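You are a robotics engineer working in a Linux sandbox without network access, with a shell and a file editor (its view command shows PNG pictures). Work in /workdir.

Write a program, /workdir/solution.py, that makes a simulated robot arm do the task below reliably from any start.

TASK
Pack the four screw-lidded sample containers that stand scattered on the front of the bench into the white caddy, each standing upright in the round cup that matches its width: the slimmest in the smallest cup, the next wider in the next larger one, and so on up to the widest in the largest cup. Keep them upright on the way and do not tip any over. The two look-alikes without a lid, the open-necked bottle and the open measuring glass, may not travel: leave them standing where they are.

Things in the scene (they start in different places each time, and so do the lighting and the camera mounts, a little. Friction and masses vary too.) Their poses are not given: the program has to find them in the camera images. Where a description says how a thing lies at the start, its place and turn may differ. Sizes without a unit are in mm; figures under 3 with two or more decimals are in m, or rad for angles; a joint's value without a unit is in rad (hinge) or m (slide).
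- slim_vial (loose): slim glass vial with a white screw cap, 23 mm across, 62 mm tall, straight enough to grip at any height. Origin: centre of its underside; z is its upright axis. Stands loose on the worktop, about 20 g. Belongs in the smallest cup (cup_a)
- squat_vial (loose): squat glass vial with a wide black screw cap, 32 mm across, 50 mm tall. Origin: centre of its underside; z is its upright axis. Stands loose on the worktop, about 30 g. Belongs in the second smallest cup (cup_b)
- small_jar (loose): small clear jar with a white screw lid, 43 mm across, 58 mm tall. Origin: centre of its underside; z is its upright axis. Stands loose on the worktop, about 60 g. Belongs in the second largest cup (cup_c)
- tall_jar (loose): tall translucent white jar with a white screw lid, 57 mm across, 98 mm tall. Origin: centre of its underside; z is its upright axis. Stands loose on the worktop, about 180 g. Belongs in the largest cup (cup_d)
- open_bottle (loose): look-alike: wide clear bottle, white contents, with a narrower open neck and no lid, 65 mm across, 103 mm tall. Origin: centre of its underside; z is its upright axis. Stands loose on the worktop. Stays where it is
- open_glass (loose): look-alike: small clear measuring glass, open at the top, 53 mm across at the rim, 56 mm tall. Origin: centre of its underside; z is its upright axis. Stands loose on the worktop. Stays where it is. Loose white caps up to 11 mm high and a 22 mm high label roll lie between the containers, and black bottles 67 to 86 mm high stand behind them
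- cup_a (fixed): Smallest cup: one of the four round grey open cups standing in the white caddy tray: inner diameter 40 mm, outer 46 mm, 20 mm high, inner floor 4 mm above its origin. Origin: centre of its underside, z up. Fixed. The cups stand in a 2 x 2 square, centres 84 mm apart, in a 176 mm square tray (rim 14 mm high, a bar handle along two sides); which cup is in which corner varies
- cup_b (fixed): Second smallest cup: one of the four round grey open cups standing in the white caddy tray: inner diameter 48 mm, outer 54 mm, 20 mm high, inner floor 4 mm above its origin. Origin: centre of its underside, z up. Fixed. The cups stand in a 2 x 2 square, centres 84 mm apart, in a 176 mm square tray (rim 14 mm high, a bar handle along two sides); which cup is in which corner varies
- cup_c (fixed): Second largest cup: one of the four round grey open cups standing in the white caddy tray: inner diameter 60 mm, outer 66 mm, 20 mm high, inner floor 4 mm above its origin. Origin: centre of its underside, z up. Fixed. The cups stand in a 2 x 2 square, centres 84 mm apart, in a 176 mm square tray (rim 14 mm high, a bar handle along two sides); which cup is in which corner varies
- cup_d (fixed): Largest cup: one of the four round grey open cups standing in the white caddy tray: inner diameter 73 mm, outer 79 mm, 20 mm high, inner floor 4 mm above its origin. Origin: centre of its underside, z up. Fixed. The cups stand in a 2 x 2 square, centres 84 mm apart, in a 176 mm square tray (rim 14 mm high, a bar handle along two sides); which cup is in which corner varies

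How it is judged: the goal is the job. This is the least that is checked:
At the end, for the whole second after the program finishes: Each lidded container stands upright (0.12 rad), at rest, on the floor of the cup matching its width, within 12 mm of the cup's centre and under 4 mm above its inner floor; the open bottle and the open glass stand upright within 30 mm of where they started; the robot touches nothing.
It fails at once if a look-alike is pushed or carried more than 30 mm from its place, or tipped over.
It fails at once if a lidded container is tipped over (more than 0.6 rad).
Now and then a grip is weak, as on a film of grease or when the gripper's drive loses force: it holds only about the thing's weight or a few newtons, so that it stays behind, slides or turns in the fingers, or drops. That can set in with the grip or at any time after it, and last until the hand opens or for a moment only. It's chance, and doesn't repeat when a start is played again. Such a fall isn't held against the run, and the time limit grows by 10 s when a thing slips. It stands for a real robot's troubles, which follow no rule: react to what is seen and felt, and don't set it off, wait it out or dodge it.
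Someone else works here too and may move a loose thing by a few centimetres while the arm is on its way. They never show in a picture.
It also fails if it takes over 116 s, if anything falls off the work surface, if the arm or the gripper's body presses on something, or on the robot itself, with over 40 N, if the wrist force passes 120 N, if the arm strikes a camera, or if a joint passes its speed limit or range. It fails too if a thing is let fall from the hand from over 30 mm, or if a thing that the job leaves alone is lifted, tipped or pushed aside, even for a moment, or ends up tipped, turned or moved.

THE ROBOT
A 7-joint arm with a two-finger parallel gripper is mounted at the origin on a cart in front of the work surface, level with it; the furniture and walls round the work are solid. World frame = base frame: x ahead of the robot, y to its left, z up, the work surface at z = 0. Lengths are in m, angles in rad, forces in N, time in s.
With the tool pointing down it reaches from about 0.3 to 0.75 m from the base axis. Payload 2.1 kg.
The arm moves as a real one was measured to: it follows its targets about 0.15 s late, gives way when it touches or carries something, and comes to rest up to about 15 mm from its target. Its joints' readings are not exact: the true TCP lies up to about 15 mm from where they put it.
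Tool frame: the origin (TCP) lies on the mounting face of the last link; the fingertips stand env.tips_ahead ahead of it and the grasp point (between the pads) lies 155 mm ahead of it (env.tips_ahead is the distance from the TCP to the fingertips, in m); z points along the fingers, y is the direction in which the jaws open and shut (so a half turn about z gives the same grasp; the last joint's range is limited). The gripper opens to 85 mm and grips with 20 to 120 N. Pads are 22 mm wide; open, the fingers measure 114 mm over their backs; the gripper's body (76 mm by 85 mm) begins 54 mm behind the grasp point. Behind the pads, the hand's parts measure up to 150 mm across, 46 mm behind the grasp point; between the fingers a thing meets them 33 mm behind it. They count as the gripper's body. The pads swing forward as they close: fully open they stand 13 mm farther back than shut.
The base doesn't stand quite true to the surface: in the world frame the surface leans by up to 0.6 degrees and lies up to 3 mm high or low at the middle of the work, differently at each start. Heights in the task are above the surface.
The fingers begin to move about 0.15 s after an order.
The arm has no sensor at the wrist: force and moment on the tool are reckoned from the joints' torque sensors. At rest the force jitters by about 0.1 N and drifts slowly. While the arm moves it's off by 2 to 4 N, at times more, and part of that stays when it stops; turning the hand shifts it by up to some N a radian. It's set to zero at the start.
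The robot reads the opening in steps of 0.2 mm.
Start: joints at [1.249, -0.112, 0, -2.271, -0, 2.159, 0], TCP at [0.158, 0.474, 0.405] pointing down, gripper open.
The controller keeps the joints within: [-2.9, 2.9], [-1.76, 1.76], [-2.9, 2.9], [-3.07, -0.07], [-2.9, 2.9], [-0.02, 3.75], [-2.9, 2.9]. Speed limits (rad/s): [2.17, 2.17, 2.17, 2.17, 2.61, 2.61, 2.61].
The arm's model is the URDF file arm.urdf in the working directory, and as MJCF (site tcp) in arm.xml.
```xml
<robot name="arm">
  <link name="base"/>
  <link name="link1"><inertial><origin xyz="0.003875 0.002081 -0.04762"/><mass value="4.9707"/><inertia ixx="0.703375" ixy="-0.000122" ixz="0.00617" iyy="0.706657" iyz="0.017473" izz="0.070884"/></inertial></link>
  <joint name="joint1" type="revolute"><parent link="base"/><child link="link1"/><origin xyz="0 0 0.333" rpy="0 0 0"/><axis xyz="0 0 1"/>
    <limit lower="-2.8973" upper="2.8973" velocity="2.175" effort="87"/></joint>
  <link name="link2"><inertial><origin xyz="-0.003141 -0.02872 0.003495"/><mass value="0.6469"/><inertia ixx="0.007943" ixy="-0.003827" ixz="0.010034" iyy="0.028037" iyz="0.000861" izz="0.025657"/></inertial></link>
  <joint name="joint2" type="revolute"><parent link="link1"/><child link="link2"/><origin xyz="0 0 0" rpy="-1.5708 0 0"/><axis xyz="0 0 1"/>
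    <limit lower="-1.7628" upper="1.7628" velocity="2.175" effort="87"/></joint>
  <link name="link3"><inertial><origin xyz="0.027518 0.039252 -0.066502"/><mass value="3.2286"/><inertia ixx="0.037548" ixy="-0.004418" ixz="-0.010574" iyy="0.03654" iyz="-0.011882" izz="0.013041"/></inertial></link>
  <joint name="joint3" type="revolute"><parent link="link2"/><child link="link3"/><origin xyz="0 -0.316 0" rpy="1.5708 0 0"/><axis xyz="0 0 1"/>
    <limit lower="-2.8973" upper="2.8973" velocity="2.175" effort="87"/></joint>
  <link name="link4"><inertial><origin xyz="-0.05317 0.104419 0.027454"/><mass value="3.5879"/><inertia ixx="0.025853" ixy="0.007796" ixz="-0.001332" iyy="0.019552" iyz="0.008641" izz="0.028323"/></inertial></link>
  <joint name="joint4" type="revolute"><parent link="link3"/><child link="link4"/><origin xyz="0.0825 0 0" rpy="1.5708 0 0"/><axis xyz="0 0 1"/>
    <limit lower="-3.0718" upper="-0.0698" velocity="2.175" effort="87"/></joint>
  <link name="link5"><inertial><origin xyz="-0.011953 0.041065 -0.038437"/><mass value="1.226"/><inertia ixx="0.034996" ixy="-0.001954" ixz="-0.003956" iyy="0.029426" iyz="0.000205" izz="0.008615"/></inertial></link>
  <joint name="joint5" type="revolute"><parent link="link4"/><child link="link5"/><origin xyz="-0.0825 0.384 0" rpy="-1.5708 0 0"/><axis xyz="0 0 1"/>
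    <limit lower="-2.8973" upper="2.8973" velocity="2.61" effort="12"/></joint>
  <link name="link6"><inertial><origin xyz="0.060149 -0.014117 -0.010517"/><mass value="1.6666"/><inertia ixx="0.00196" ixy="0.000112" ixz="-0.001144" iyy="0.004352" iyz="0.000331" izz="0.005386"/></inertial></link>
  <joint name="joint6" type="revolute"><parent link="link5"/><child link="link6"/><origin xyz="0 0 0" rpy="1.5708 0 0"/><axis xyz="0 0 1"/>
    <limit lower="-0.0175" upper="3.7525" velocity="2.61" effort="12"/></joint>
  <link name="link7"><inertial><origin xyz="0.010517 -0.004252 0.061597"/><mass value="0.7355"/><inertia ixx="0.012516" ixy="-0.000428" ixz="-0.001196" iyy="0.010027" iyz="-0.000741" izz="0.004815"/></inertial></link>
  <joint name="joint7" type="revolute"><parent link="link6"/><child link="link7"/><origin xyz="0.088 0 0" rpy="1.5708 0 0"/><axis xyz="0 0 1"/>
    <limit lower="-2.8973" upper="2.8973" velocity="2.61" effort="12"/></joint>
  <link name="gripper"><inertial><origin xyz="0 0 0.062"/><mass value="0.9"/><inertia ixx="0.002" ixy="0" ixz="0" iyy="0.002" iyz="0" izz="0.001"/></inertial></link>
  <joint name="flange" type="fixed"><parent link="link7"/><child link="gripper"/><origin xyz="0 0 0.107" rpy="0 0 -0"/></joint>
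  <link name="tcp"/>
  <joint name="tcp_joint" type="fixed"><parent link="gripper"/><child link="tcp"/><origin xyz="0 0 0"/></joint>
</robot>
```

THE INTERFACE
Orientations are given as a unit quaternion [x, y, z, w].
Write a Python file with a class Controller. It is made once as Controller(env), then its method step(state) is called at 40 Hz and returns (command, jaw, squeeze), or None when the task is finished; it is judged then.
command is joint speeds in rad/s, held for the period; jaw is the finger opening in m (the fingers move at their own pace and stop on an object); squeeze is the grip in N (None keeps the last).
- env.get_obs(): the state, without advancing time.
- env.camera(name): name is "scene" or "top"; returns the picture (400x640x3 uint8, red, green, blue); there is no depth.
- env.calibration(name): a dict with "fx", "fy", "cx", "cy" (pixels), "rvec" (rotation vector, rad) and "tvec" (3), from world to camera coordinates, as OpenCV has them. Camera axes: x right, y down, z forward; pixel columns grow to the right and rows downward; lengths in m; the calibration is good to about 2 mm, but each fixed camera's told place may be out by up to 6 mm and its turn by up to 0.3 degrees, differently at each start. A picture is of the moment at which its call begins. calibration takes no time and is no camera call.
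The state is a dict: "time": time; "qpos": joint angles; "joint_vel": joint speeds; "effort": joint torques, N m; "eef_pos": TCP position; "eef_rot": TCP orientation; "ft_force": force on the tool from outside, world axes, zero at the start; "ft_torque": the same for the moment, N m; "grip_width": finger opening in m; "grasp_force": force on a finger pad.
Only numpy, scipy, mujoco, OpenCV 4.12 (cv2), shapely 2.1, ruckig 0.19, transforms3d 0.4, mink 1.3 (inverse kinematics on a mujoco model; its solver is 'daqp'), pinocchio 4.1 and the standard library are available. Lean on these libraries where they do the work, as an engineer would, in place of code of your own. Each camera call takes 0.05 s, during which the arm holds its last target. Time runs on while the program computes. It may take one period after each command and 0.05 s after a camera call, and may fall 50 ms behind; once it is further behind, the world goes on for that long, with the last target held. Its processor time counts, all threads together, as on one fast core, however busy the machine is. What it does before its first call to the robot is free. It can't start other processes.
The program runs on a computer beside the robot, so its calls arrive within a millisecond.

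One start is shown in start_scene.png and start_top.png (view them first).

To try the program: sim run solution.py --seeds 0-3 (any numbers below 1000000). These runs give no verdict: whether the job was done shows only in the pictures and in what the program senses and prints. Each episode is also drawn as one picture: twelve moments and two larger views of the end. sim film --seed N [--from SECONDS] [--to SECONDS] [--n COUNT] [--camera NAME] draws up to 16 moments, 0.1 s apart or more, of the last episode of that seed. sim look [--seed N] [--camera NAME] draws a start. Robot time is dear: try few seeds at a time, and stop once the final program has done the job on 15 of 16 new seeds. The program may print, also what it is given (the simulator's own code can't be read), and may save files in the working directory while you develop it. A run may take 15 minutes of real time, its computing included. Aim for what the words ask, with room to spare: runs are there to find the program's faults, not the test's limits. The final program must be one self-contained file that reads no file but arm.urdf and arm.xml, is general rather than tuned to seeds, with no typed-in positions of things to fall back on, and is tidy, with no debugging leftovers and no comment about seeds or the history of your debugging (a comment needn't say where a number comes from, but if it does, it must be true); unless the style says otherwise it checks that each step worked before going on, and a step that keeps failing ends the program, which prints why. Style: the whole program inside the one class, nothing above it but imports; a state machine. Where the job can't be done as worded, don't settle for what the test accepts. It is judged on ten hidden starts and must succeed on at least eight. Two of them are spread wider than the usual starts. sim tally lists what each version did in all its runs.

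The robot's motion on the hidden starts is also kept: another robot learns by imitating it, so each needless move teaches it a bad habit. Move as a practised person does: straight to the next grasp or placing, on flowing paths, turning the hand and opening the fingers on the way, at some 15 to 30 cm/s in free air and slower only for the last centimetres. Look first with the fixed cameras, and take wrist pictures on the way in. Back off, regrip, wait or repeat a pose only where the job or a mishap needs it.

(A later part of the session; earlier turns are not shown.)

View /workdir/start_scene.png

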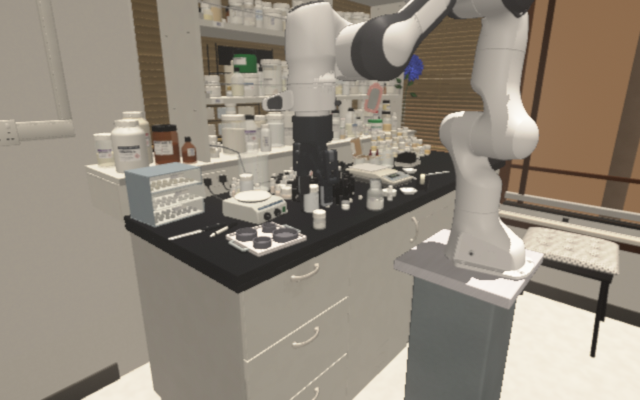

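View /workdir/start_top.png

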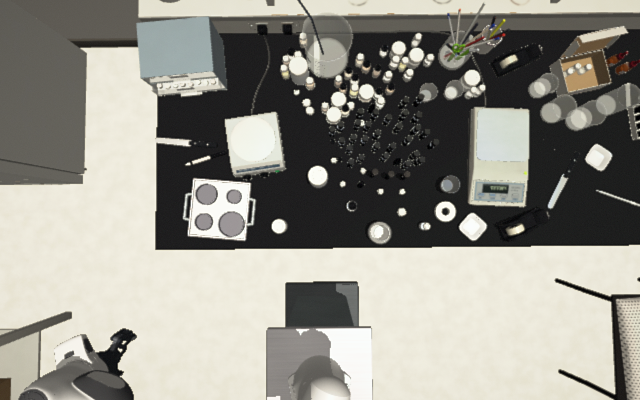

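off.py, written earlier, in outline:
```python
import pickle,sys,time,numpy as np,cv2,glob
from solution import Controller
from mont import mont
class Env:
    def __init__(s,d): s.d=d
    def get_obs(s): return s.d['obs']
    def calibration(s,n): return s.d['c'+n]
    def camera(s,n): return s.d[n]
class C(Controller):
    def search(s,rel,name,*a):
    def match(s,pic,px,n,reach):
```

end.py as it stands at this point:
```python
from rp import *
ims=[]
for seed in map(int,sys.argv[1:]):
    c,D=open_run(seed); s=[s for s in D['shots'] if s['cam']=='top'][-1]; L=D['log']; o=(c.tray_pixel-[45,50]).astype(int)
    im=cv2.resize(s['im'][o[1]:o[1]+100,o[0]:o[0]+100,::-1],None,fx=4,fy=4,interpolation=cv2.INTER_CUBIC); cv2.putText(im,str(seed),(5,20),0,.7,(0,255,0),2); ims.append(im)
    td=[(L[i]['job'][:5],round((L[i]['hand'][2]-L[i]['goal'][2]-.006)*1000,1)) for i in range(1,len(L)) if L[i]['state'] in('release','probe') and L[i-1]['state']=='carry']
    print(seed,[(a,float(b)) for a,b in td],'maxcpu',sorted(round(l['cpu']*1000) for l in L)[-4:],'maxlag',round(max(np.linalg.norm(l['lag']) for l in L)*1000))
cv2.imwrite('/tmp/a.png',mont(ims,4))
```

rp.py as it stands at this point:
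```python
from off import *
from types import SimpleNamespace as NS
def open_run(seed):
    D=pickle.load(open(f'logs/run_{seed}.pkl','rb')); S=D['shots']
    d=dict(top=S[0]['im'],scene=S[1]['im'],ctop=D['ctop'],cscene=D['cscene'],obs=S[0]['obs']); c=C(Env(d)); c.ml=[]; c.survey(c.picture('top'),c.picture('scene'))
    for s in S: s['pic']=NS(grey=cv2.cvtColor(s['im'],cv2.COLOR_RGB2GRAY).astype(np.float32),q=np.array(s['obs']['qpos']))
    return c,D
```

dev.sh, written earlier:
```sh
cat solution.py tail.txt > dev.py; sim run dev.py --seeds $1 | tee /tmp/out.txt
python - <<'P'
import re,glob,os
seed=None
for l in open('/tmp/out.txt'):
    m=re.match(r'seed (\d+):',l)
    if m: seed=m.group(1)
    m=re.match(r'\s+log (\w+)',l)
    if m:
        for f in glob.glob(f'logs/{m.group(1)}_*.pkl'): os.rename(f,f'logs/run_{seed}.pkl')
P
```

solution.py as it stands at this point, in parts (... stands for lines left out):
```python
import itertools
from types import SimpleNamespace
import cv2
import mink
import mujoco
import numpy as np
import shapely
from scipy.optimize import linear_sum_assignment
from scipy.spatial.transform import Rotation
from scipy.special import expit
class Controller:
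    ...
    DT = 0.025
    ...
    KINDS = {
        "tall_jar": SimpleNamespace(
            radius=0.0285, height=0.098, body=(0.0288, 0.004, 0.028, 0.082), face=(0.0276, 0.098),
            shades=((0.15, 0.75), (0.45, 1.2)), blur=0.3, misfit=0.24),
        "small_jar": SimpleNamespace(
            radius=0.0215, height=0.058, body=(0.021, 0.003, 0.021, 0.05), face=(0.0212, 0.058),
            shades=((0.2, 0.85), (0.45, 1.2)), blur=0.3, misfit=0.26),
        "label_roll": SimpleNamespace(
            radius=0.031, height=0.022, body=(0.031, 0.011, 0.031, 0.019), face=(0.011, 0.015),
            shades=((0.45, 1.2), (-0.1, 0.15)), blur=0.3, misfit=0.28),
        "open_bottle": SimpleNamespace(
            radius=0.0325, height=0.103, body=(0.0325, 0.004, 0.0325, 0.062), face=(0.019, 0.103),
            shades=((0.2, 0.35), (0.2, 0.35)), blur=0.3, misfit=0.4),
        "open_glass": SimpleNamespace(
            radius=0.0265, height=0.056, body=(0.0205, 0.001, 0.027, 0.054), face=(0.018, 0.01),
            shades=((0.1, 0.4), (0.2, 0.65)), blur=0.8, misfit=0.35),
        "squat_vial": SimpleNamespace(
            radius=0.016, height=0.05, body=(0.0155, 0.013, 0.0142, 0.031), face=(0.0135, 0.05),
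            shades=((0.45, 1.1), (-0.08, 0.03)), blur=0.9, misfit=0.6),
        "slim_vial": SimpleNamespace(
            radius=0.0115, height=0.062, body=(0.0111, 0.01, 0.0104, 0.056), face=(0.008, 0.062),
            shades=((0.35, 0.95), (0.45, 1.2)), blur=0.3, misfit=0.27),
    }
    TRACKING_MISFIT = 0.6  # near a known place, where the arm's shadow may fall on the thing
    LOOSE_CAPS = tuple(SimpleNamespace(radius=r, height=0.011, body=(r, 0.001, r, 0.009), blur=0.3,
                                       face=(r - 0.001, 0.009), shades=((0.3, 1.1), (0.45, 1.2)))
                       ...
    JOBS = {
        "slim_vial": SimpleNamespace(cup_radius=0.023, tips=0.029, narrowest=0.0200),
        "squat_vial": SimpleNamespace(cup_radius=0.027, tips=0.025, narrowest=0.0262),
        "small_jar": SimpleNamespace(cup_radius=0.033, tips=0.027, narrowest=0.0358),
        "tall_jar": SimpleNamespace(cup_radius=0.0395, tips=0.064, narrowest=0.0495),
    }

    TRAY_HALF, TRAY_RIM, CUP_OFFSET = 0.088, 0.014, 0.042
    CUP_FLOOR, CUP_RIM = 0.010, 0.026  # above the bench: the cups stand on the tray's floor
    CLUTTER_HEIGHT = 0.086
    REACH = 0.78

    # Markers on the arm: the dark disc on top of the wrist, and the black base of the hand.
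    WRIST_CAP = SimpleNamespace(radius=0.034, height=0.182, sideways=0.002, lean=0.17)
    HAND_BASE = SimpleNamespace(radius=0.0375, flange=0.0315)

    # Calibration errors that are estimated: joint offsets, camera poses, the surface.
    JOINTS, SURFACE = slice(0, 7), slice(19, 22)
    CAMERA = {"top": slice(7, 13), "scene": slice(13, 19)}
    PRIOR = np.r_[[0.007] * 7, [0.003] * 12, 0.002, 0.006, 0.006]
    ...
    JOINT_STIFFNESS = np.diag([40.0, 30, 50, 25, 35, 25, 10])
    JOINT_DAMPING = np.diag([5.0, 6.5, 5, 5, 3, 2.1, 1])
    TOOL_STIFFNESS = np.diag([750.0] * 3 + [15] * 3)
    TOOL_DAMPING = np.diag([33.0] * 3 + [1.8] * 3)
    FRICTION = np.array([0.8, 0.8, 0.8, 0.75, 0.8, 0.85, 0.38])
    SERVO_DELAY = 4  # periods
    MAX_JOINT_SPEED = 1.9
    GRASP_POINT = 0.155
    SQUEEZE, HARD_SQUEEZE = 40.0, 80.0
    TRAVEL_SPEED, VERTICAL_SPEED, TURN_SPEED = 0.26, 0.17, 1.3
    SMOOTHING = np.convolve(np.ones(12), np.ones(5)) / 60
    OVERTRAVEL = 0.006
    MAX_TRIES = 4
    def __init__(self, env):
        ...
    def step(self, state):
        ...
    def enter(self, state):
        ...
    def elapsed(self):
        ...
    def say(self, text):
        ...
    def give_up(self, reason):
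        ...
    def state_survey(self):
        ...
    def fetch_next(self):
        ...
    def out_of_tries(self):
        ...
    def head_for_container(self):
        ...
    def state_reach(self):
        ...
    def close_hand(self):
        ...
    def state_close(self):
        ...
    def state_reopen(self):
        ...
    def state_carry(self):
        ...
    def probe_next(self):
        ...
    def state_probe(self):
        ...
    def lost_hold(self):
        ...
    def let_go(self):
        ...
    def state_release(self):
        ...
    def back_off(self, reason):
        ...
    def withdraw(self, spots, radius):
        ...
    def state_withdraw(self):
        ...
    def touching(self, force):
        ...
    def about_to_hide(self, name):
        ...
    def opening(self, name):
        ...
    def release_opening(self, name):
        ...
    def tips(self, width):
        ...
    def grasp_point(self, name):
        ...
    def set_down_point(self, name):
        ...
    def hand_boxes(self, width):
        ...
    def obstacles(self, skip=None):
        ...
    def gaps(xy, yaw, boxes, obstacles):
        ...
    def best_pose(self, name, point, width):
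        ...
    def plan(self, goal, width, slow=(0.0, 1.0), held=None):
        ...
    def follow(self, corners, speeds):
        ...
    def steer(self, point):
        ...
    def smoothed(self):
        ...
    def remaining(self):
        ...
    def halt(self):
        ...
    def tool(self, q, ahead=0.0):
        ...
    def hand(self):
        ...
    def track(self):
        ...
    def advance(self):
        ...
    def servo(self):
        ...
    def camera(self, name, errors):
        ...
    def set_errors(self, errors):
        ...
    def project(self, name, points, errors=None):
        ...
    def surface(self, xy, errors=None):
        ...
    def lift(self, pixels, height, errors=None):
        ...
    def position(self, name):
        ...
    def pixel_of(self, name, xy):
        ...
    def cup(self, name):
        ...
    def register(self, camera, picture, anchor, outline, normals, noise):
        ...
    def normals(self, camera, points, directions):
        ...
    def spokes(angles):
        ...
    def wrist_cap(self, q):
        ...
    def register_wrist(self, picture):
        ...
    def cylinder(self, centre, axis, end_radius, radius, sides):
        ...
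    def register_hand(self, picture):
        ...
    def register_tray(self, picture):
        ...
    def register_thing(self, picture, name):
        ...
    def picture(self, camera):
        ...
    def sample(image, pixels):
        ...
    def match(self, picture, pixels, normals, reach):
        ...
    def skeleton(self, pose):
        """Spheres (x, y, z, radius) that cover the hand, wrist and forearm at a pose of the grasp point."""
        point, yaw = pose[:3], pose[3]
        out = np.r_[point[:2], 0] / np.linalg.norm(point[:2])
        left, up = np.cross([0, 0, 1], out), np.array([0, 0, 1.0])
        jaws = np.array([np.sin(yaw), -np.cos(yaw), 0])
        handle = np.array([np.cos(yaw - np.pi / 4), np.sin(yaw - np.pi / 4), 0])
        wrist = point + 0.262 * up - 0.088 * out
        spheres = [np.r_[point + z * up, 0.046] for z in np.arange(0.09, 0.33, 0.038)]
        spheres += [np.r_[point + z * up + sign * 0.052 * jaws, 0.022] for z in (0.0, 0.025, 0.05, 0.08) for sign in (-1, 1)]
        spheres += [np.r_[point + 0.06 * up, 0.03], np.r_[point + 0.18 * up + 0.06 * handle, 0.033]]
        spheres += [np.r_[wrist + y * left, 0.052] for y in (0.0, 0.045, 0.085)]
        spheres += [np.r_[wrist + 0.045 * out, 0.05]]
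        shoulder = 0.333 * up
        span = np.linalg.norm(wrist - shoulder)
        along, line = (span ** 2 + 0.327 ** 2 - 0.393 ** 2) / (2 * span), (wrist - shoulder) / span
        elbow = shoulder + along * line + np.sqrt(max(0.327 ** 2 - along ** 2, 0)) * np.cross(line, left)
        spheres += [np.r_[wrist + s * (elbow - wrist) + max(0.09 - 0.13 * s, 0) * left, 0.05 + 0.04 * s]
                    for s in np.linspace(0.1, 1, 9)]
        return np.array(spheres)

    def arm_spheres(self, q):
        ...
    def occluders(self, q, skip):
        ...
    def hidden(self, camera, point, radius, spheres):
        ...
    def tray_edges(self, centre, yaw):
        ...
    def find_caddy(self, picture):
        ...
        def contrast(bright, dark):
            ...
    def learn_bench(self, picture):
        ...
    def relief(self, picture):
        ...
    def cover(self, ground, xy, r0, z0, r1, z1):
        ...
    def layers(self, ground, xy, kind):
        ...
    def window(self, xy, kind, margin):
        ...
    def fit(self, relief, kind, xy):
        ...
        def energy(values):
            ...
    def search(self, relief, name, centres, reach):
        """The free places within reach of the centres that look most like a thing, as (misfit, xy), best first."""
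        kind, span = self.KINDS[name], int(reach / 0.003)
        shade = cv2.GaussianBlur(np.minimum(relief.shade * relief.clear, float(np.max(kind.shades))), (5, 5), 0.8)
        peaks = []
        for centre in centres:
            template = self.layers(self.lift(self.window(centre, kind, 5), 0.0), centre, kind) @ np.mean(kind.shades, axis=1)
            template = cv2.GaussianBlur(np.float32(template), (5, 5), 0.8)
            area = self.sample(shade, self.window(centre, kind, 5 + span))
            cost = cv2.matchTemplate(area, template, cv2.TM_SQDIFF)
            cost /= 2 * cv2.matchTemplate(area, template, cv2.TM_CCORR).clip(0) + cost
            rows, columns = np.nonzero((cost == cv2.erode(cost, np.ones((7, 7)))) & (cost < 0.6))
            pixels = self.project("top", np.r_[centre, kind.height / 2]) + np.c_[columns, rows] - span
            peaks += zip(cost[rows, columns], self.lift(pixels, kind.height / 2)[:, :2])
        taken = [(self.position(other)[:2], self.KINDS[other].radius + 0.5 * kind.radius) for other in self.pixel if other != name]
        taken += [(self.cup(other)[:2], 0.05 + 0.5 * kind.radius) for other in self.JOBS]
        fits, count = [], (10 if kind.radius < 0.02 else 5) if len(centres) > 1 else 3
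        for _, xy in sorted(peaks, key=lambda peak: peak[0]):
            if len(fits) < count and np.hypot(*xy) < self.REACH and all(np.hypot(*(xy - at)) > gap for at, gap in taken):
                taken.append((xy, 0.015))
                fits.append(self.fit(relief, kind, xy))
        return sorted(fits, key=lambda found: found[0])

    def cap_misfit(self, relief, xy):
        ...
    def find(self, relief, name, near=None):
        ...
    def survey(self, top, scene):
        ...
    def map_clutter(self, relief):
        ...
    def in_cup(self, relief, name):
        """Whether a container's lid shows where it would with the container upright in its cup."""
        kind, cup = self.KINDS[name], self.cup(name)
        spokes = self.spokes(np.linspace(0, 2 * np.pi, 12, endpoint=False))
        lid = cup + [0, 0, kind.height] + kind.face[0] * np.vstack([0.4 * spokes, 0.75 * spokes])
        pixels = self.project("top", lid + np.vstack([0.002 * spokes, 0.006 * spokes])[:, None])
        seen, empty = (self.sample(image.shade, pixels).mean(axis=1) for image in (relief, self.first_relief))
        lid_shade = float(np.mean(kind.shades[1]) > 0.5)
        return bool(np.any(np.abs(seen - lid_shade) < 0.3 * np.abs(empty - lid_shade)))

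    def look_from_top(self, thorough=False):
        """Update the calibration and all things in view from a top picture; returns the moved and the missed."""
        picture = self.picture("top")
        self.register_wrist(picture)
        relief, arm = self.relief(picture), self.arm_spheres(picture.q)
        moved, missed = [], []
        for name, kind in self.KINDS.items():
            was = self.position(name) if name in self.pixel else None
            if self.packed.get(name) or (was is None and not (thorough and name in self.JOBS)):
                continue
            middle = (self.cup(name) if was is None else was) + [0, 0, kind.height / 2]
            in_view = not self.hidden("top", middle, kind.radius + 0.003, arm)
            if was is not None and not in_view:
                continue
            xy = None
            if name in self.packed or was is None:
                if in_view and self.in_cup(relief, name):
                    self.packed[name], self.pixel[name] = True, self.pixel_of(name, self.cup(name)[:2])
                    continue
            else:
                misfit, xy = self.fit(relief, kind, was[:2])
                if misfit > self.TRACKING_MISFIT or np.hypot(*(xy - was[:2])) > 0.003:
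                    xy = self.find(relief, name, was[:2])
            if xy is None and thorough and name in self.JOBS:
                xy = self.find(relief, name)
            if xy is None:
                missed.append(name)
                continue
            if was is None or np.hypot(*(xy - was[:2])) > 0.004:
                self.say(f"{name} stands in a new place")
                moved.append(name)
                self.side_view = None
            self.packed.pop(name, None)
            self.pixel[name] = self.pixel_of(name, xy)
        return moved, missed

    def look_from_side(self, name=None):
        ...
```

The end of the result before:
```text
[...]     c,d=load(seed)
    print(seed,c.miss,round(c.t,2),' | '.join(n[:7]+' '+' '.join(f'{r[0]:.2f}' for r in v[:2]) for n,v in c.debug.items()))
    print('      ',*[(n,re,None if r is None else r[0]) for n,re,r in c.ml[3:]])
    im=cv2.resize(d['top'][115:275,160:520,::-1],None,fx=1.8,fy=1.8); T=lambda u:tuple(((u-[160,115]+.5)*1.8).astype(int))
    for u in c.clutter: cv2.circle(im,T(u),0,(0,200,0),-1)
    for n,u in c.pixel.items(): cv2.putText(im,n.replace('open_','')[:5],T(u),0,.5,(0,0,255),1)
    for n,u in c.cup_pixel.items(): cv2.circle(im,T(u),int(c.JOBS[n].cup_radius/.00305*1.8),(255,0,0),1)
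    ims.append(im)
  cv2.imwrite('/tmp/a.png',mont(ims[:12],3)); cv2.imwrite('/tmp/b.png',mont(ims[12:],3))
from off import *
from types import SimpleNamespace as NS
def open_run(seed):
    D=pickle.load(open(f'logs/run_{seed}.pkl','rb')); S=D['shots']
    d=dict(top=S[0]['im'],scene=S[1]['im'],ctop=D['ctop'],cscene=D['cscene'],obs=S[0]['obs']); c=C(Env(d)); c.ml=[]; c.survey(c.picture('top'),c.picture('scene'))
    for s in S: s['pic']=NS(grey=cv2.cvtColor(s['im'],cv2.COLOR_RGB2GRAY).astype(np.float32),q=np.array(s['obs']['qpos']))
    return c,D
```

```bash
cd /workdir && export OMP_NUM_THREADS=1 && cat > /tmp/rr.py <<'E'
import sys; sys.path.insert(0,'/workdir')
from off import *
from multiprocessing import Pool
def f(seed):
    c,d=load(seed)
    return seed,{n:c.position(n)[:2] for n in c.JOBS},[(m,*xy) for m,xy in c.debug['squat_vial'][:3]], c.lift(c.tray_pixel,0)[:2]
if __name__=='__main__':
    R=Pool(4).map(f,list(range(24))+list(range(100,220)))
    for n in R[0][1]:
        a=np.array([r[1][n] for r in R]); print(n,a.min(0),a.max(0),np.hypot(*a.T).max().round(3))
    a=np.array([r[3] for r in R]); print(a.min(0),a.max(0))
    R.sort(key=lambda r:r[2][1][0]/r[2][0][0] if len(r[2])>1 else 9)
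    for r in R[:14]: print(r[0],np.array(r[2]).ravel())
E
python /tmp/rr.py
```

```text
slim_vial [ 0.41 -0.41] [0.72 0.11] 0.718
squat_vial [ 0.42 -0.46] [0.69 0.12] 0.717
small_jar [ 0.42 -0.43] [0.71 0.12] 0.709
tall_jar [ 0.43 -0.45] [0.71 0.12] 0.717
[0.49 0.1 ] [0.54 0.38]
140 [ 0.48  0.45 -0.05  0.53  0.45 -0.6   0.82  0.67  0.38]
207 [ 0.46  0.43 -0.03  0.52  0.45 -0.61  0.66  0.68  0.35]
106 [ 0.38  0.48 -0.09  0.51  0.45 -0.61  0.63  0.67  0.37]
20 [ 0.34  0.48 -0.04  0.52  0.45 -0.62  0.69  0.68  0.35]
216 [ 0.35  0.43 -0.07  0.55  0.45 -0.61  0.7   0.68  0.36]
112 [ 0.34  0.46 -0.01  0.55  0.45 -0.6   0.72  0.67  0.38]
13 [ 0.31  0.48  0.01  0.52  0.45 -0.61  0.82  0.68  0.36]
101 [ 0.34  0.47  0.01  0.56  0.44 -0.61  0.65  0.67  0.38]
146 [ 0.3   0.57  0.09  0.49  0.44  0.43  0.53  0.45 -0.6 ]
180 [ 0.32  0.43 -0.05  0.55  0.45 -0.61  0.67  0.68  0.36]
147 [ 0.32  0.48 -0.02  0.56  0.45 -0.61  0.68  0.67  0.38]
134 [ 0.3   0.52 -0.09  0.54  0.45 -0.61  0.78  0.68  0.35]
166 [ 0.32  0.42 -0.08  0.58  0.45 -0.61  0.68  0.67  0.38]
149 [ 0.3   0.43 -0.06  0.56  0.45 -0.61  0.77  0.67  0.35]
```

```bash
cd /workdir && export OMP_NUM_THREADS=1 && python - <<'E'
s=open('solution.py').read()
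s=s.replace("    REACH = 0.78\n","    EASY_REACH, REACH = 0.72, 0.78\n")
s=s.replace("""                fits.append(self.fit(relief, kind, xy))
        return sorted(fits, key=lambda found: found[0])
""","""                fits.append(self.fit(relief, kind, xy))
        return sorted(fits, key=lambda found: found[0] + 4 * max(np.hypot(*found[1]) - self.EASY_REACH, 0))
""")
s=s.replace("""np.r_[wrist + y * left, 0.052] for y in (0.0, 0.045, 0.085)]""","""np.r_[wrist + y * left, 0.054] for y in (-0.008, 0.04, 0.085)]""")
s=s.replace("0.05 + 0.04 * s]","0.056 + 0.04 * s]")
open('solution.py','w').write(s)
E
python /tmp/rr.py | tail -14 | head -5; bash dev.sh 12-13
```

```text
140 [ 0.48  0.45 -0.05  0.53  0.45 -0.6   0.83  0.68  0.36]
207 [ 0.46  0.43 -0.03  0.52  0.45 -0.61  0.66  0.68  0.35]
106 [ 0.38  0.48 -0.09  0.51  0.45 -0.61  0.63  0.67  0.37]
20 [ 0.34  0.48 -0.04  0.52  0.45 -0.62  0.77  0.5  -0.27]
216 [ 0.35  0.43 -0.07  0.55  0.45 -0.61  0.7   0.68  0.36]
seed 12: ran (28.01 s, 0.28 s of it while the program computed)
  peaks (forces smoothed over 0.04 s; joint_speed as a share of its limit): {'wrist_N': 11.83, 'joint_speed': 0.58}
  printed:
      0.0 s  fetching small_jar
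      7.4 s  fetching tall_jar
     15.3 s  fetching squat_vial
     20.7 s  fetching slim_vial
     26.6 s  all four are packed
    log 2703bd
seed 13: ran (33.32 s, 0.35 s of it while the program computed)
  peaks (forces smoothed over 0.04 s; joint_speed as a share of its limit): {'wrist_N': 11.72, 'joint_speed': 0.44}; upsets: ['slim_vial was moved 32 mm at 3.1 s']
  printed:
      0.0 s  fetching tall_jar
      3.5 s  slim_vial stands in a new place
      6.9 s  fetching squat_vial
     12.7 s  fetching small_jar
     19.5 s  fetching slim_vial
     23.8 s  slim_vial has slipped from the fingers
     24.6 s  slim_vial stands in a new place
     24.6 s  fetching slim_vial
     31.9 s  all set down, but cannot see slim_vial in the cup
    log 213bd6
seed 12 drawn, picture: /workdir/pics/film_41_12.png
seed 13 drawn, picture: /workdir/pics/film_41_13.png
2 run
```

View /workdir/pics/film_41_13.png

```bash
cd /workdir && export OMP_NUM_THREADS=1 && cat tl.py; python tl.py 13 21.5 33 0.1; python end.py 12 13
```

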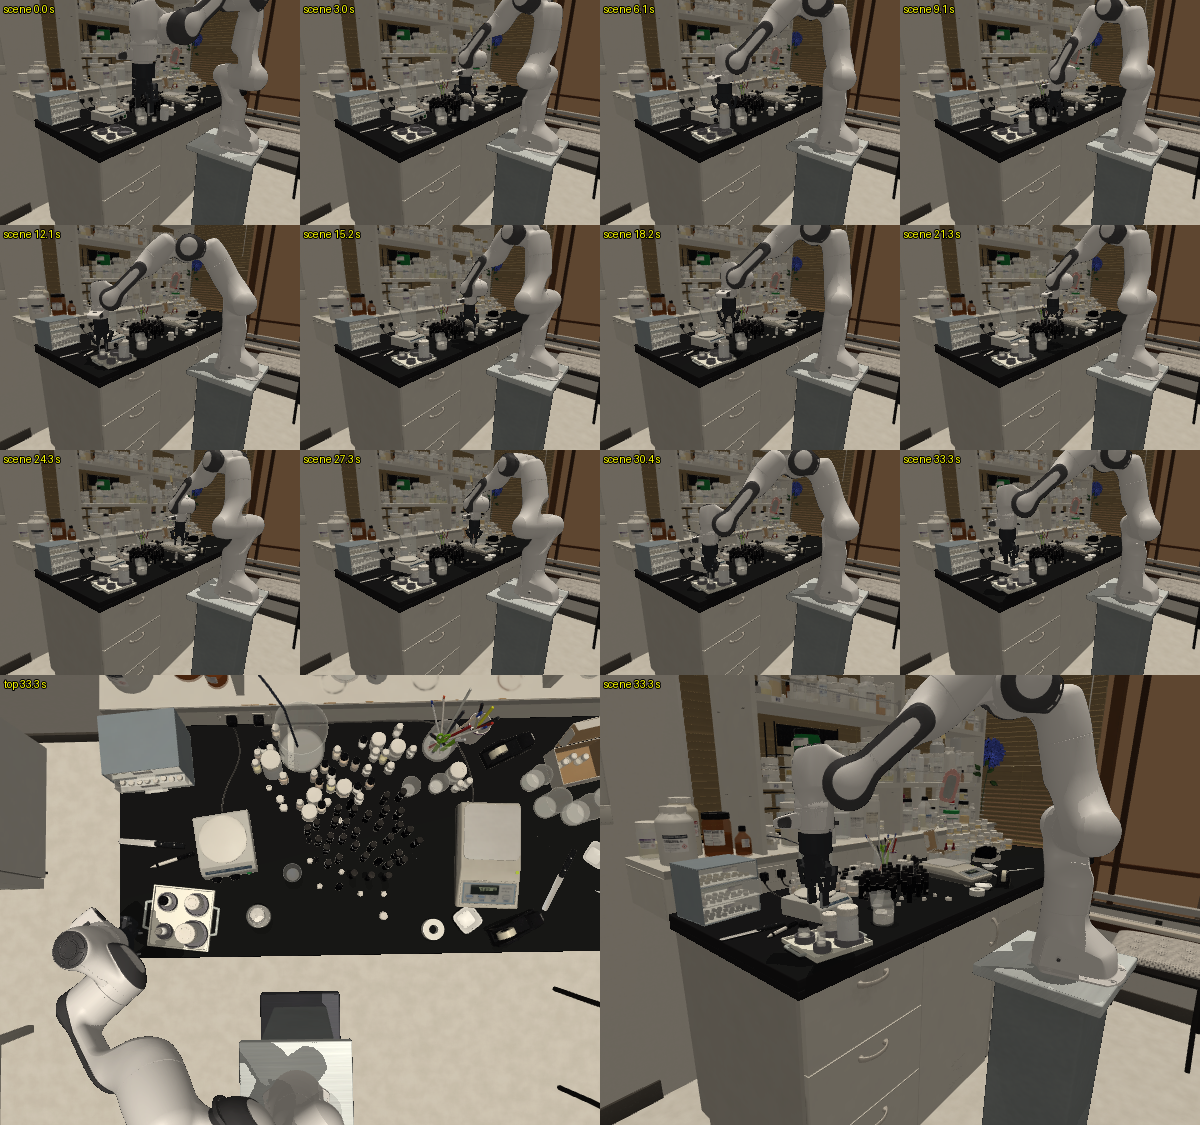

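```text
import pickle,sys,numpy as np
np.set_printoptions(precision=1,suppress=True,linewidth=220,floatmode='fixed')
D=pickle.load(open(f'logs/run_{sys.argv[1]}.pkl','rb')); L=D['log']; a,b=map(float,sys.argv[2:4]); k=int(sys.argv[4]) if len(sys.argv)>4 else 2
for i in range(1,len(L),k):
    l=L[i]; o=l['obs']
    if a<=o['time']<=b:
        v=np.linalg.norm(o['eef_pos']-L[i-1]['obs']['eef_pos'])/(o['time']-L[i-1]['obs']['time'])
        print(f"{o['time']:.2f} {l['state'][:6]:6s}",l['hand']*1000,f'v{v*100:.0f}','lag',l['lag']*1000,'push',l['push'],'F',o['ft_force'],f"w{o['grip_width']*1000:.1f} g{o['grasp_force']:.1f} cpu{l['cpu']*1000:.0f}")
12 [('small', -1.1), ('tall_', -0.6), ('squat', -0.1), ('slim_', -0.8)] maxcpu [19, 20, 20, 314] maxlag 7
13 [('tall_', 0.4), ('squat', 0.3), ('small', 0.4), ('slim_', 0.4)] maxcpu [30, 40, 52, 316] maxlag 7
Traceback (most recent call last):
  File "/workdir/tl.py", line 3, in <module>
    D=pickle.load(open(f'logs/run_{sys.argv[1]}.pkl','rb')); L=D['log']; a,b=map(float,sys.argv[2:4]); k=int(sys.argv[4]) if len(sys.argv)>4 else 2
                                                                                                         ~~~^^^^^^^^^^^^^
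ValueError: invalid literal for int() with base 10: '0.1'
```

```bash
cd /workdir && export OMP_NUM_THREADS=1 && python tl.py 13 22.3 28 3; python - <<'E'
from rp import *
c,D=open_run(13)
for s in D['shots']: print(round(s['obs']['time'],2),s['cam'],s['state'],s['job'],s['packed'], s['pixel'].get('slim_vial'))
s=[s for s in D['shots'] if s['cam']=='top'][-1]
c.set_errors(D['log'][-1]['errors']); rel=c.relief(s['pic'])
name='slim_vial';kind,cup=c.KINDS[name],c.cup(name)
spokes = c.spokes(np.linspace(0, 2 * np.pi, 12, endpoint=False))
lid = cup + [0, 0, kind.height] + kind.face[0] * np.vstack([0.4 * spokes, 0.75 * spokes])
pixels = c.project("top", lid + np.vstack([0.002 * spokes, 0.006 * spokes])[:, None])
print([c.sample(i.shade,pixels).mean(1) for i in (rel,c.first_relief)], c.hidden('top',cup+[0,0,.031],.0145,c.arm_spheres(s['pic'].q)))
o=(c.tray_pixel-[45,50]).astype(int)
ims=[cv2.resize(i[o[1]:o[1]+100,o[0]:o[0]+100,::-1],None,fx=6,fy=6,interpolation=cv2.INTER_CUBIC) for i in (D['shots'][0]['im'],s['im'])]
for im in ims: cv2.circle(im,((pixels.mean((0,1))-o+.5)*6).astype(int),2,(0,0,255),-1)
cv2.imwrite('/tmp/a.png',np.hstack(ims))
E
```

View /tmp/a.png

```text
22.32 reach  [ 534.7 -306.4  116.0] v26 lag [-0.1  0.5 -1.1] push [ 0.7 -0.4  1.0] F [ 1.3 -1.2  1.1] w56.9 g0.0 cpu1
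22.45 reach  [ 533.8 -329.3  100.6] v20 lag [ 0.5  1.8 -0.1] push [ 0.7 -0.3  1.0] F [ 0.9 -2.1  1.2] w56.9 g0.0 cpu1
22.52 reach  [ 533.8 -336.3   90.1] v15 lag [0.4 2.0 0.2] push [ 0.8 -0.0  1.0] F [ 0.4 -2.5  1.3] w56.9 g0.0 cpu1
22.60 reach  [ 534.2 -338.0   79.8] v14 lag [-0.0  1.2  0.3] push [0.8 0.1 1.0] F [ 0.3 -1.5 -0.5] w56.9 g0.0 cpu0
22.68 reach  [ 534.6 -337.2   70.6] v12 lag [-0.4  0.1  0.4] push [0.8 0.2 1.1] F [ 1.4 -1.2 -0.3] w56.9 g0.0 cpu0
22.75 reach  [ 534.6 -337.0   63.1] v9 lag [-0.4 -0.0  0.3] push [0.7 0.2 1.1] F [ 2.6 -0.4  0.1] w56.9 g0.0 cpu0
22.82 reach  [ 534.5 -336.9   57.2] v7 lag [-0.3 -0.1  0.1] push [0.7 0.2 1.1] F [2.5 0.2 0.7] w56.9 g0.0 cpu0
22.90 close  [ 534.3 -336.8   52.6] v6 lag [-0.2 -0.3 -0.1] push [0.7 0.2 1.1] F [2.1 0.2 1.3] w56.9 g0.0 cpu0
23.02 close  [ 534.1 -336.6   48.2] v2 lag [ 0.1 -0.4 -0.0] push [0.7 0.1 1.1] F [ 1.4 -0.6  0.3] w56.9 g0.0 cpu0
23.10 close  [ 533.9 -336.5   47.2] v1 lag [ 0.2 -0.5  0.1] push [0.7 0.1 1.1] F [ 1.2 -0.5 -0.2] w51.2 g0.0 cpu0
23.18 close  [ 534.0 -336.5   47.2] v0 lag [ 0.2 -0.5  0.0] push [0.7 0.0 1.1] F [ 1.2 -0.7  0.5] w40.0 g0.0 cpu0
23.25 close  [ 534.0 -336.5   47.3] v0 lag [ 0.2 -0.5 -0.0] push [ 0.7 -0.1  1.1] F [ 1.3 -0.6  0.5] w28.7 g0.0 cpu0
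23.32 carry  [ 534.1 -336.6   47.5] v1 lag [ 0.1 -0.5 -0.3] push [ 0.8 -0.1  1.1] F [ 1.8 -1.4  1.3] w20.8 g40.6 cpu6
23.40 carry  [ 534.2 -336.6   47.5] v0 lag [ 0.0 -0.4 -0.3] push [ 0.8 -0.2  1.1] F [ 0.8 -0.8  0.4] w20.8 g40.6 cpu1
23.48 carry  [ 534.2 -336.6   47.5] v0 lag [ 0.0 -0.4  0.4] push [ 0.8 -0.2  1.1] F [ 1.0 -0.6  0.2] w20.8 g40.6 cpu1
23.55 carry  [ 534.5 -336.9   49.1] v3 lag [-0.3 -0.2  2.0] push [ 0.7 -0.2  1.2] F [ 0.9 -0.9 -0.7] w21.1 g33.2 cpu0
23.62 carry  [ 534.8 -337.0   54.2] v9 lag [-0.6  0.0  3.3] push [ 0.7 -0.2  1.5] F [ 1.3 -1.5 -1.7] w22.1 g2.7 cpu1
23.70 carry  [ 535.1 -337.2   63.4] v14 lag [-0.9  0.2  3.6] push [ 0.6 -0.2  1.9] F [ 1.4 -1.4 -2.1] w21.6 g0.0 cpu1
23.77 carry  [ 535.2 -337.3   76.5] v19 lag [-1.1  0.6  2.6] push [ 0.5 -0.2  2.2] F [ 1.2 -1.6 -1.6] w16.3 g0.6 cpu0
23.85 withdr [ 535.2 -336.0   91.2] v20 lag [-1.3  1.7  0.7] push [ 0.3 -0.0  2.4] F [ 0.8 -2.4  0.6] w5.5 g0.0 cpu1
23.93 withdr [ 535.0 -331.2  105.1] v20 lag [-1.7  2.2 -0.6] push [0.2 0.2 2.3] F [ 0.1 -2.9 -0.1] w0.0 g0.0 cpu0
24.00 withdr [ 533.4 -322.5  117.4] v20 lag [-2.4  1.7 -1.1] push [-0.1  0.4  2.2] F [ 2.1 -2.8  0.2] w2.4 g0.0 cpu0
24.07 withdr [ 527.8 -311.0  126.9] v22 lag [-3.1  0.5 -0.8] push [-0.4  0.5  2.1] F [ 3.5 -2.5 -0.1] w13.3 g0.0 cpu0
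24.15 withdr [ 517.2 -299.0  133.8] v23 lag [-2.6 -0.8 -0.2] push [-0.7  0.5  2.1] F [ 2.0 -0.5 -0.7] w24.6 g0.0 cpu0
24.23 withdr [ 502.4 -288.8  138.7] v25 lag [-1.7 -0.9  0.3] push [-0.9  0.4  2.1] F [ 2.1 -0.6 -0.0] w35.8 g0.0 cpu0
24.30 withdr [ 484.9 -279.7  142.3] v27 lag [-0.5 -0.4  0.7] push [-1.0  0.3  2.1] F [ 2.2 -1.4  0.4] w46.9 g0.0 cpu0
24.38 withdr [ 467.6 -270.3  146.0] v26 lag [ 0.3 -0.2  0.8] push [-1.0  0.3  2.2] F [ 1.9 -1.6  0.2] w56.6 g0.0 cpu1
24.45 withdr [ 451.0 -260.7  150.2] v26 lag [ 0.4 -0.2  0.4] push [-1.0  0.3  2.3] F [ 1.5 -1.7  0.7] w56.9 g0.0 cpu0
24.52 withdr [ 434.9 -251.4  154.3] v25 lag [ 0.8 -0.5 -0.2] push [-0.9  0.2  2.3] F [ 1.3 -0.6  0.6] w56.9 g0.0 cpu0
24.60 withdr [ 421.8 -243.8  157.8] v19 lag [ 1.6 -0.9 -0.8] push [-0.8  0.1  2.2] F [-0.4 -0.4 -0.5] w56.9 g0.0 cpu0
24.77 reach  [ 408.0 -236.0  160.9] v3 lag [ 4.0 -2.3 -1.2] push [-0.5 -0.1  2.1] F [-0.1 -0.5 -0.6] w56.9 g0.0 cpu1
24.85 reach  [ 408.1 -236.1  160.3] v2 lag [ 3.8 -2.5 -0.9] push [-0.1 -0.4  2.0] F [-1.2  0.1 -0.5] w56.9 g0.0 cpu1
24.93 reach  [ 413.4 -240.0  158.4] v11 lag [ 3.2 -2.3 -1.2] push [ 0.2 -0.6  1.9] F [-0.6  0.8 -0.1] w56.9 g0.0 cpu1
25.00 reach  [ 422.8 -247.6  154.9] v18 lag [ 2.2 -1.4 -1.4] push [ 0.5 -0.8  1.7] F [-0.8  0.6  1.1] w56.9 g0.0 cpu1
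25.07 reach  [ 435.5 -257.9  149.8] v24 lag [ 1.5 -0.4 -1.6] push [ 0.7 -0.9  1.5] F [-0.2  0.3  0.8] w56.9 g0.0 cpu1
25.20 reach  [ 461.3 -278.5  139.0] v28 lag [-0.5  1.3 -1.4] push [ 0.7 -0.9  1.4] F [-0.3 -0.7  1.2] w56.9 g0.0 cpu1
25.27 reach  [ 476.0 -290.1  131.9] v25 lag [-0.8  1.5 -0.7] push [ 0.6 -0.7  1.3] F [ 1.1 -0.3  0.5] w56.9 g0.0 cpu1
25.35 reach  [ 489.4 -300.4  125.1] v25 lag [ 0.2  0.4 -0.3] push [ 0.6 -0.6  1.2] F [-0.4 -0.0  0.4] w56.9 g0.0 cpu0
25.43 reach  [ 503.7 -311.4  119.3] v25 lag [ 0.3 -0.0 -1.0] push [ 0.6 -0.6  1.1] F [ 1.3 -1.3  0.5] w56.9 g0.0 cpu0
25.55 reach  [ 525.2 -328.1  108.1] v23 lag [-0.9  0.8 -2.1] push [ 0.6 -0.6  1.0] F [ 2.5 -1.7  1.4] w56.9 g0.0 cpu0
25.62 reach  [ 533.4 -334.8   98.5] v18 lag [-1.4  1.4 -1.8] push [ 0.5 -0.4  0.7] F [ 2.9 -2.1  1.2] w56.9 g0.0 cpu1
25.70 reach  [ 536.7 -337.6   87.5] v16 lag [-0.7  0.9 -1.0] push [ 0.4 -0.3  0.6] F [ 2.5 -2.0  1.1] w56.9 g0.0 cpu0
25.77 reach  [ 537.1 -337.9   76.4] v14 lag [-0.1  0.4  0.2] push [ 0.3 -0.2  0.6] F [ 1.3 -0.9  0.6] w56.9 g0.0 cpu1
25.85 reach  [ 537.1 -337.8   67.1] v11 lag [0.0 0.3 0.8] push [ 0.3 -0.2  0.7] F [ 1.5 -0.5  0.7] w56.9 g0.0 cpu0
25.93 reach  [ 537.1 -337.8   59.9] v9 lag [0.0 0.3 1.0] push [ 0.3 -0.2  0.8] F [ 1.6 -0.1  0.1] w56.9 g0.0 cpu0
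26.00 reach  [ 537.0 -337.8   54.4] v7 lag [0.1 0.3 0.9] push [ 0.3 -0.1  0.9] F [ 1.2 -0.1  0.3] w56.9 g0.0 cpu1
26.12 close  [ 536.8 -337.7   48.8] v4 lag [0.3 0.2 0.5] push [ 0.3 -0.1  1.0] F [ 1.1 -0.8 -0.1] w56.9 g0.0 cpu0
26.20 close  [ 536.7 -337.6   47.2] v1 lag [0.3 0.1 0.4] push [ 0.4 -0.1  1.0] F [ 1.1 -0.5  0.1] w54.5 g0.0 cpu1
26.27 close  [ 536.7 -337.6   47.0] v0 lag [0.4 0.1 0.2] push [ 0.4 -0.1  1.0] F [ 1.4 -0.7  0.8] w43.8 g0.0 cpu0
26.35 close  [ 536.7 -337.6   47.0] v0 lag [0.4 0.1 0.2] push [ 0.5 -0.1  1.1] F [ 0.9 -1.1  0.6] w32.5 g0.0 cpu0
26.43 carry  [ 536.7 -337.6   47.0] v0 lag [0.4 0.1 0.2] push [ 0.5 -0.1  1.1] F [-0.1  0.2  7.9] w21.5 g25.3 cpu4
26.50 carry  [ 536.8 -337.7   47.2] v0 lag [ 0.2  0.1 -0.0] push [ 0.5 -0.1  1.1] F [ 0.7 -0.2  0.1] w20.9 g40.9 cpu1
26.57 carry  [ 536.9 -337.7   47.3] v0 lag [0.2 0.2 0.6] push [ 0.6 -0.0  1.1] F [ 0.8 -0.2  0.0] w20.9 g40.9 cpu0
26.65 carry  [ 537.1 -337.9   48.9] v3 lag [-0.1  0.4  2.2] push [ 0.6 -0.0  1.3] F [ 0.7 -1.0 -0.9] w20.9 g40.9 cpu0
26.73 carry  [ 537.4 -338.0   54.0] v9 lag [-0.3  0.5  3.5] push [0.5 0.0 1.6] F [ 0.5 -0.7 -1.7] w20.9 g40.9 cpu0
26.80 carry  [ 537.7 -338.2   63.3] v14 lag [-0.6  0.7  3.8] push [0.5 0.1 2.0] F [ 0.4 -1.6 -1.6] w20.9 g40.9 cpu1
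26.88 carry  [ 537.7 -338.2   76.3] v19 lag [-0.7  1.1  2.8] push [0.4 0.2 2.3] F [ 1.3 -1.2 -0.8] w20.9 g40.9 cpu1
26.95 carry  [ 537.8 -336.6   90.8] v20 lag [-1.0  1.9  1.0] push [0.3 0.4 2.5] F [ 1.4 -1.6  0.1] w20.9 g40.9 cpu1
27.02 carry  [ 537.6 -331.3  104.8] v20 lag [-1.4  2.1 -0.2] push [0.2 0.6 2.5] F [ 0.8 -2.4  0.0] w20.9 g40.9 cpu0
27.10 carry  [ 537.0 -322.0  117.7] v22 lag [-1.6  1.5 -0.4] push [-0.0  0.8  2.4] F [ 1.8 -2.0  0.9] w20.9 g40.9 cpu1
27.18 carry  [ 535.9 -309.5  130.2] v24 lag [-1.6  0.3 -0.1] push [-0.2  0.9  2.4] F [ 2.0 -1.7  0.5] w20.9 g40.9 cpu0
27.25 carry  [ 534.6 -295.5  142.1] v25 lag [-1.6 -0.8 -0.1] push [-0.4  0.9  2.4] F [ 2.1 -2.2  0.6] w20.9 g40.9 cpu1
27.32 carry  [ 532.9 -281.0  152.2] v23 lag [-1.3 -1.1 -0.4] push [-0.5  0.7  2.4] F [ 1.4 -1.7  0.6] w20.9 g40.9 cpu0
27.40 carry  [ 530.9 -265.2  158.9] v23 lag [-0.9 -0.9 -0.4] push [-0.6  0.6  2.3] F [ 1.5 -2.1  1.5] w20.9 g40.9 cpu1
27.48 carry  [ 528.4 -247.5  162.4] v25 lag [-0.1 -0.7 -0.1] push [-0.7  0.5  2.3] F [ 1.3 -1.3  1.1] w20.9 g40.9 cpu1
27.55 carry  [ 526.3 -228.5  163.4] v26 lag [ 0.1 -0.7  0.6] push [-0.7  0.5  2.3] F [ 2.1 -2.3  0.9] w20.9 g40.9 cpu0
27.62 carry  [ 524.5 -208.9  163.7] v26 lag [ 0.1 -1.0  1.4] push [-0.7  0.4  2.5] F [ 1.3 -1.1  0.4] w20.9 g40.9 cpu1
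27.70 carry  [ 522.8 -189.5  164.7] v26 lag [-0.2 -1.0  1.5] push [-0.7  0.2  2.6] F [ 1.3 -2.0  0.6] w20.9 g40.9 cpu1
27.77 carry  [ 521.1 -170.3  166.2] v26 lag [-0.4 -0.8  1.1] push [-0.7  0.1  2.8] F [ 1.3 -0.9 -0.3] w20.9 g40.9 cpu1
27.85 carry  [ 519.3 -151.2  167.8] v26 lag [-0.4 -0.6  0.5] push [-0.8  0.1  2.8] F [ 0.8 -1.8 -0.2] w20.9 g40.9 cpu1
27.93 carry  [ 517.3 -131.9  169.3] v26 lag [-0.3 -0.4  0.1] push [-0.8  0.0  2.9] F [ 1.7 -1.1  0.5] w20.9 g40.9 cpu0
28.00 carry  [ 515.2 -112.6  170.6] v26 lag [-0.2 -0.4 -0.1] push [-0.8 -0.0  2.9] F [ 0.3 -1.8  0.8] w20.9 g40.9 cpu0
0.0 top survey None {} None
0.05 scene survey None {} None
1.6 top reach tall_jar {} [423.73 190.54]
2.0 scene reach tall_jar {} [423.73 190.53]
2.7 top reach tall_jar {} [423.73 190.53]
2.9 scene reach tall_jar {} [423.73 190.53]
3.5 top close tall_jar {} [423.73 190.53]
6.7 top release tall_jar {'tall_jar': False} [432.92 196.32]
6.75 scene release tall_jar {'tall_jar': False} [432.92 196.32]
8.28 top reach squat_vial {'tall_jar': False} [432.92 196.32]
8.57 scene reach squat_vial {'tall_jar': True} [432.92 196.34]
9.12 top close squat_vial {'tall_jar': True} [432.92 196.34]
12.5 top release squat_vial {'tall_jar': True, 'squat_vial': False} [432.92 196.32]
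12.55 scene release squat_vial {'tall_jar': True, 'squat_vial': False} [432.92 196.32]
14.85 top reach small_jar {'tall_jar': True, 'squat_vial': False} [432.92 196.32]
15.15 scene reach small_jar {'tall_jar': True, 'squat_vial': True} [432.92 196.32]
15.75 top close small_jar {'tall_jar': True, 'squat_vial': True} [432.92 196.32]
19.3 top release small_jar {'tall_jar': True, 'squat_vial': True, 'small_jar': False} [432.92 196.33]
19.35 scene release small_jar {'tall_jar': True, 'squat_vial': True, 'small_jar': False} [432.92 196.33]
21.8 top reach slim_vial {'tall_jar': True, 'squat_vial': True, 'small_jar': False} [432.92 196.33]
22.35 scene reach slim_vial {'tall_jar': True, 'squat_vial': True, 'small_jar': True} [432.92 196.32]
22.93 top close slim_vial {'tall_jar': True, 'squat_vial': True, 'small_jar': True} [432.92 196.32]
24.62 scene withdraw slim_vial {'tall_jar': True, 'squat_vial': True, 'small_jar': True} None
24.68 top withdraw slim_vial {'tall_jar': True, 'squat_vial': True, 'small_jar': True} None
25.12 top reach slim_vial {'tall_jar': True, 'squat_vial': True, 'small_jar': True} [433.17 195.27]
25.48 scene reach slim_vial {'tall_jar': True, 'squat_vial': True, 'small_jar': True} [433.16 195.27]
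26.05 top close slim_vial {'tall_jar': True, 'squat_vial': True, 'small_jar': True} [433.16 195.27]
30.85 top release slim_vial {'tall_jar': True, 'squat_vial': True, 'small_jar': True, 'slim_vial': False} [195.66 222.8 ]
30.9 scene release slim_vial {'tall_jar': True, 'squat_vial': True, 'small_jar': True, 'slim_vial': False} [195.66 222.8 ]
31.88 scene withdraw slim_vial {'tall_jar': True, 'squat_vial': True, 'small_jar': True, 'slim_vial': False} [195.66 222.8 ]
31.93 top withdraw slim_vial {'tall_jar': True, 'squat_vial': True, 'small_jar': True, 'slim_vial': False} [195.66 222.8 ]
[array([0.56, 0.57, 0.57, 0.56, 0.55, 0.54, 0.54, 0.54, 0.54, 0.54, 0.55, 0.56, 0.52, 0.54, 0.56, 0.56, 0.54, 0.49, 0.44, 0.48, 0.54, 0.57, 0.56, 0.54], dtype=float32), array([0.39, 0.4 , 0.4 , 0.41, 0.4 , 0.39, 0.38, 0.38, 0.4 , 0.42, 0.41, 0.39, 0.4 , 0.47, 0.57, 0.59, 0.56, 0.47, 0.39, 0.41, 0.49, 0.51, 0.49, 0.43], dtype=float32)] False
```

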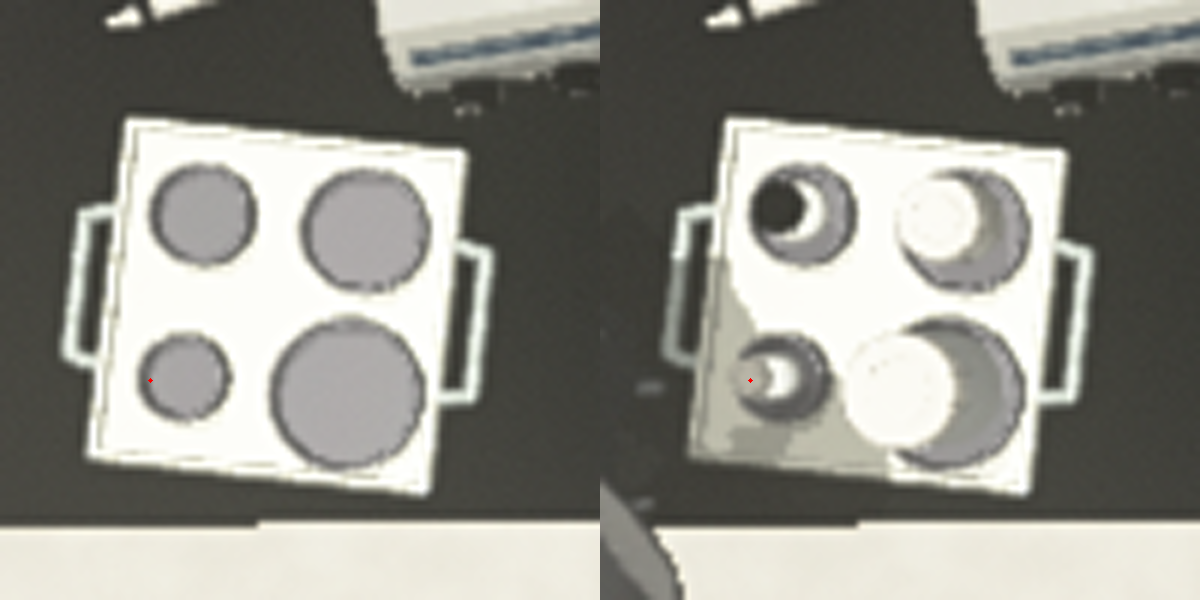

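```bash
cd /workdir && export OMP_NUM_THREADS=1 && python - <<'E'
s=open('solution.py').read()
old=s[s.index("        seen, empty = (self.sample(image.shade, pixels).mean"):s.index("    def look_from_top")]
new='''        seen, empty = (self.sample(image.shade, pixels).mean(axis=1) for image in (relief, self.first_relief))
        tray = self.project("top", cup + (self.JOBS[name].cup_radius + 0.006) * spokes)
        tray = tray[np.argsort(np.linalg.norm(tray - pixels.mean(axis=(0, 1)), axis=1))[:3]]
        light = np.clip(np.median(self.sample(relief.shade, tray)), 0.5, 1)  # the arm's shadow may fall here
        lid_shade = float(np.mean(kind.shades[1]) > 0.5)
        return bool(np.any(np.abs(np.minimum(seen / light, 1) - lid_shade) < 0.3 * np.abs(empty - lid_shade)))

'''
s=s.replace(old,new)
open('solution.py','w').write(s)
E
cat > /tmp/ic.py <<'E'
import sys; sys.path.insert(0,'/workdir')
from rp import *
from collections import Counter
K=Counter()
for seed in range(14):
    c,D=open_run(seed)
    for s in D['shots'][2:]:
        if s['cam']!='top': continue
        c.set_errors(s['errors']); rel=c.relief(s['pic']); arm=c.arm_spheres(s['pic'].q)
        for n in c.JOBS:
            k=c.KINDS[n]
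            if c.hidden('top',c.cup(n)+[0,0,k.height/2],k.radius+.003,arm): continue
            t=n in s['packed']; r=c.in_cup(rel,n); K[n,t,r]+=1
            if t!=r: print(seed,round(s['obs']['time'],1),n,t,r)
print(sorted(K.items()))
E
python /tmp/ic.py
```

```text
2 26.4 tall_jar True False
3 16.4 slim_vial True False
11 12.0 small_jar True False
[(('slim_vial', False, False), 85), (('slim_vial', True, False), 1), (('slim_vial', True, True), 37), (('small_jar', False, False), 68), (('small_jar', True, False), 1), (('small_jar', True, True), 54), (('squat_vial', False, False), 77), (('squat_vial', True, True), 44), (('tall_jar', False, False), 54), (('tall_jar', True, False), 1), (('tall_jar', True, True), 63)]
```

```bash
cd /workdir && export OMP_NUM_THREADS=1 && cat > faultA.txt <<'E'

Logged = Controller
class Controller(Logged):
    """Injected faults: a weak first grip, a set-down aimed at the rim, a drop on the way."""
    def set_down_point(s, name):
        return Logged.set_down_point(s, name)
    def plan(s, goal, width, slow=(0.0, 1.0), held=None):
        if held == 'small_jar' and s.tries[held] <= 2:
            goal = goal + 0.0115 * np.array([np.cos(goal[3]), np.sin(goal[3]), 0, 0]); print('fault: aim off')
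        Logged.plan(s, goal, width, slow, held)
    def step(s, st):
        st = dict(st)
        if s.state == 'close' and s.job == 'squat_vial' and s.tries[s.job] == 1: st['grasp_force'] = min(st['grasp_force'], 2.0)
        r = Logged.step(s, st)
        if r and s.state == 'carry' and s.job == 'tall_jar' and s.tries[s.job] == 1 and 0.2 < s.elapsed() < 0.5:
            r = (r[0], 0.07, r[2])
        return r
E
cat solution.py tail.txt faultA.txt > dev.py; sim run dev.py --seeds 12; ls -t logs | head -1 | xargs -I{} mv logs/{} logs/run_912.pkl
```

```text
seed 12: ran (35.93 s, 0.28 s of it while the program computed)
  peaks (forces smoothed over 0.04 s; joint_speed as a share of its limit): {'wrist_N': 11.52, 'joint_speed': 0.58}
  printed:
      0.0 s  fetching small_jar
    fault: aim off
      4.5 s  small_jar has slipped from the fingers
      5.2 s  small_jar stands in a new place
      5.2 s  fetching small_jar
    fault: aim off
     10.3 s  fetching tall_jar
     15.2 s  tall_jar has slipped from the fingers
     15.9 s  tall_jar stands in a new place
     15.9 s  fetching tall_jar
     21.8 s  fetching squat_vial
     25.4 s  no sound grip on squat_vial: 28 mm, 2 N
     28.6 s  fetching slim_vial
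     34.5 s  all four are packed
    log 2703bd
seed 12 drawn, picture: /workdir/pics/film_42_12.png
1 run
```

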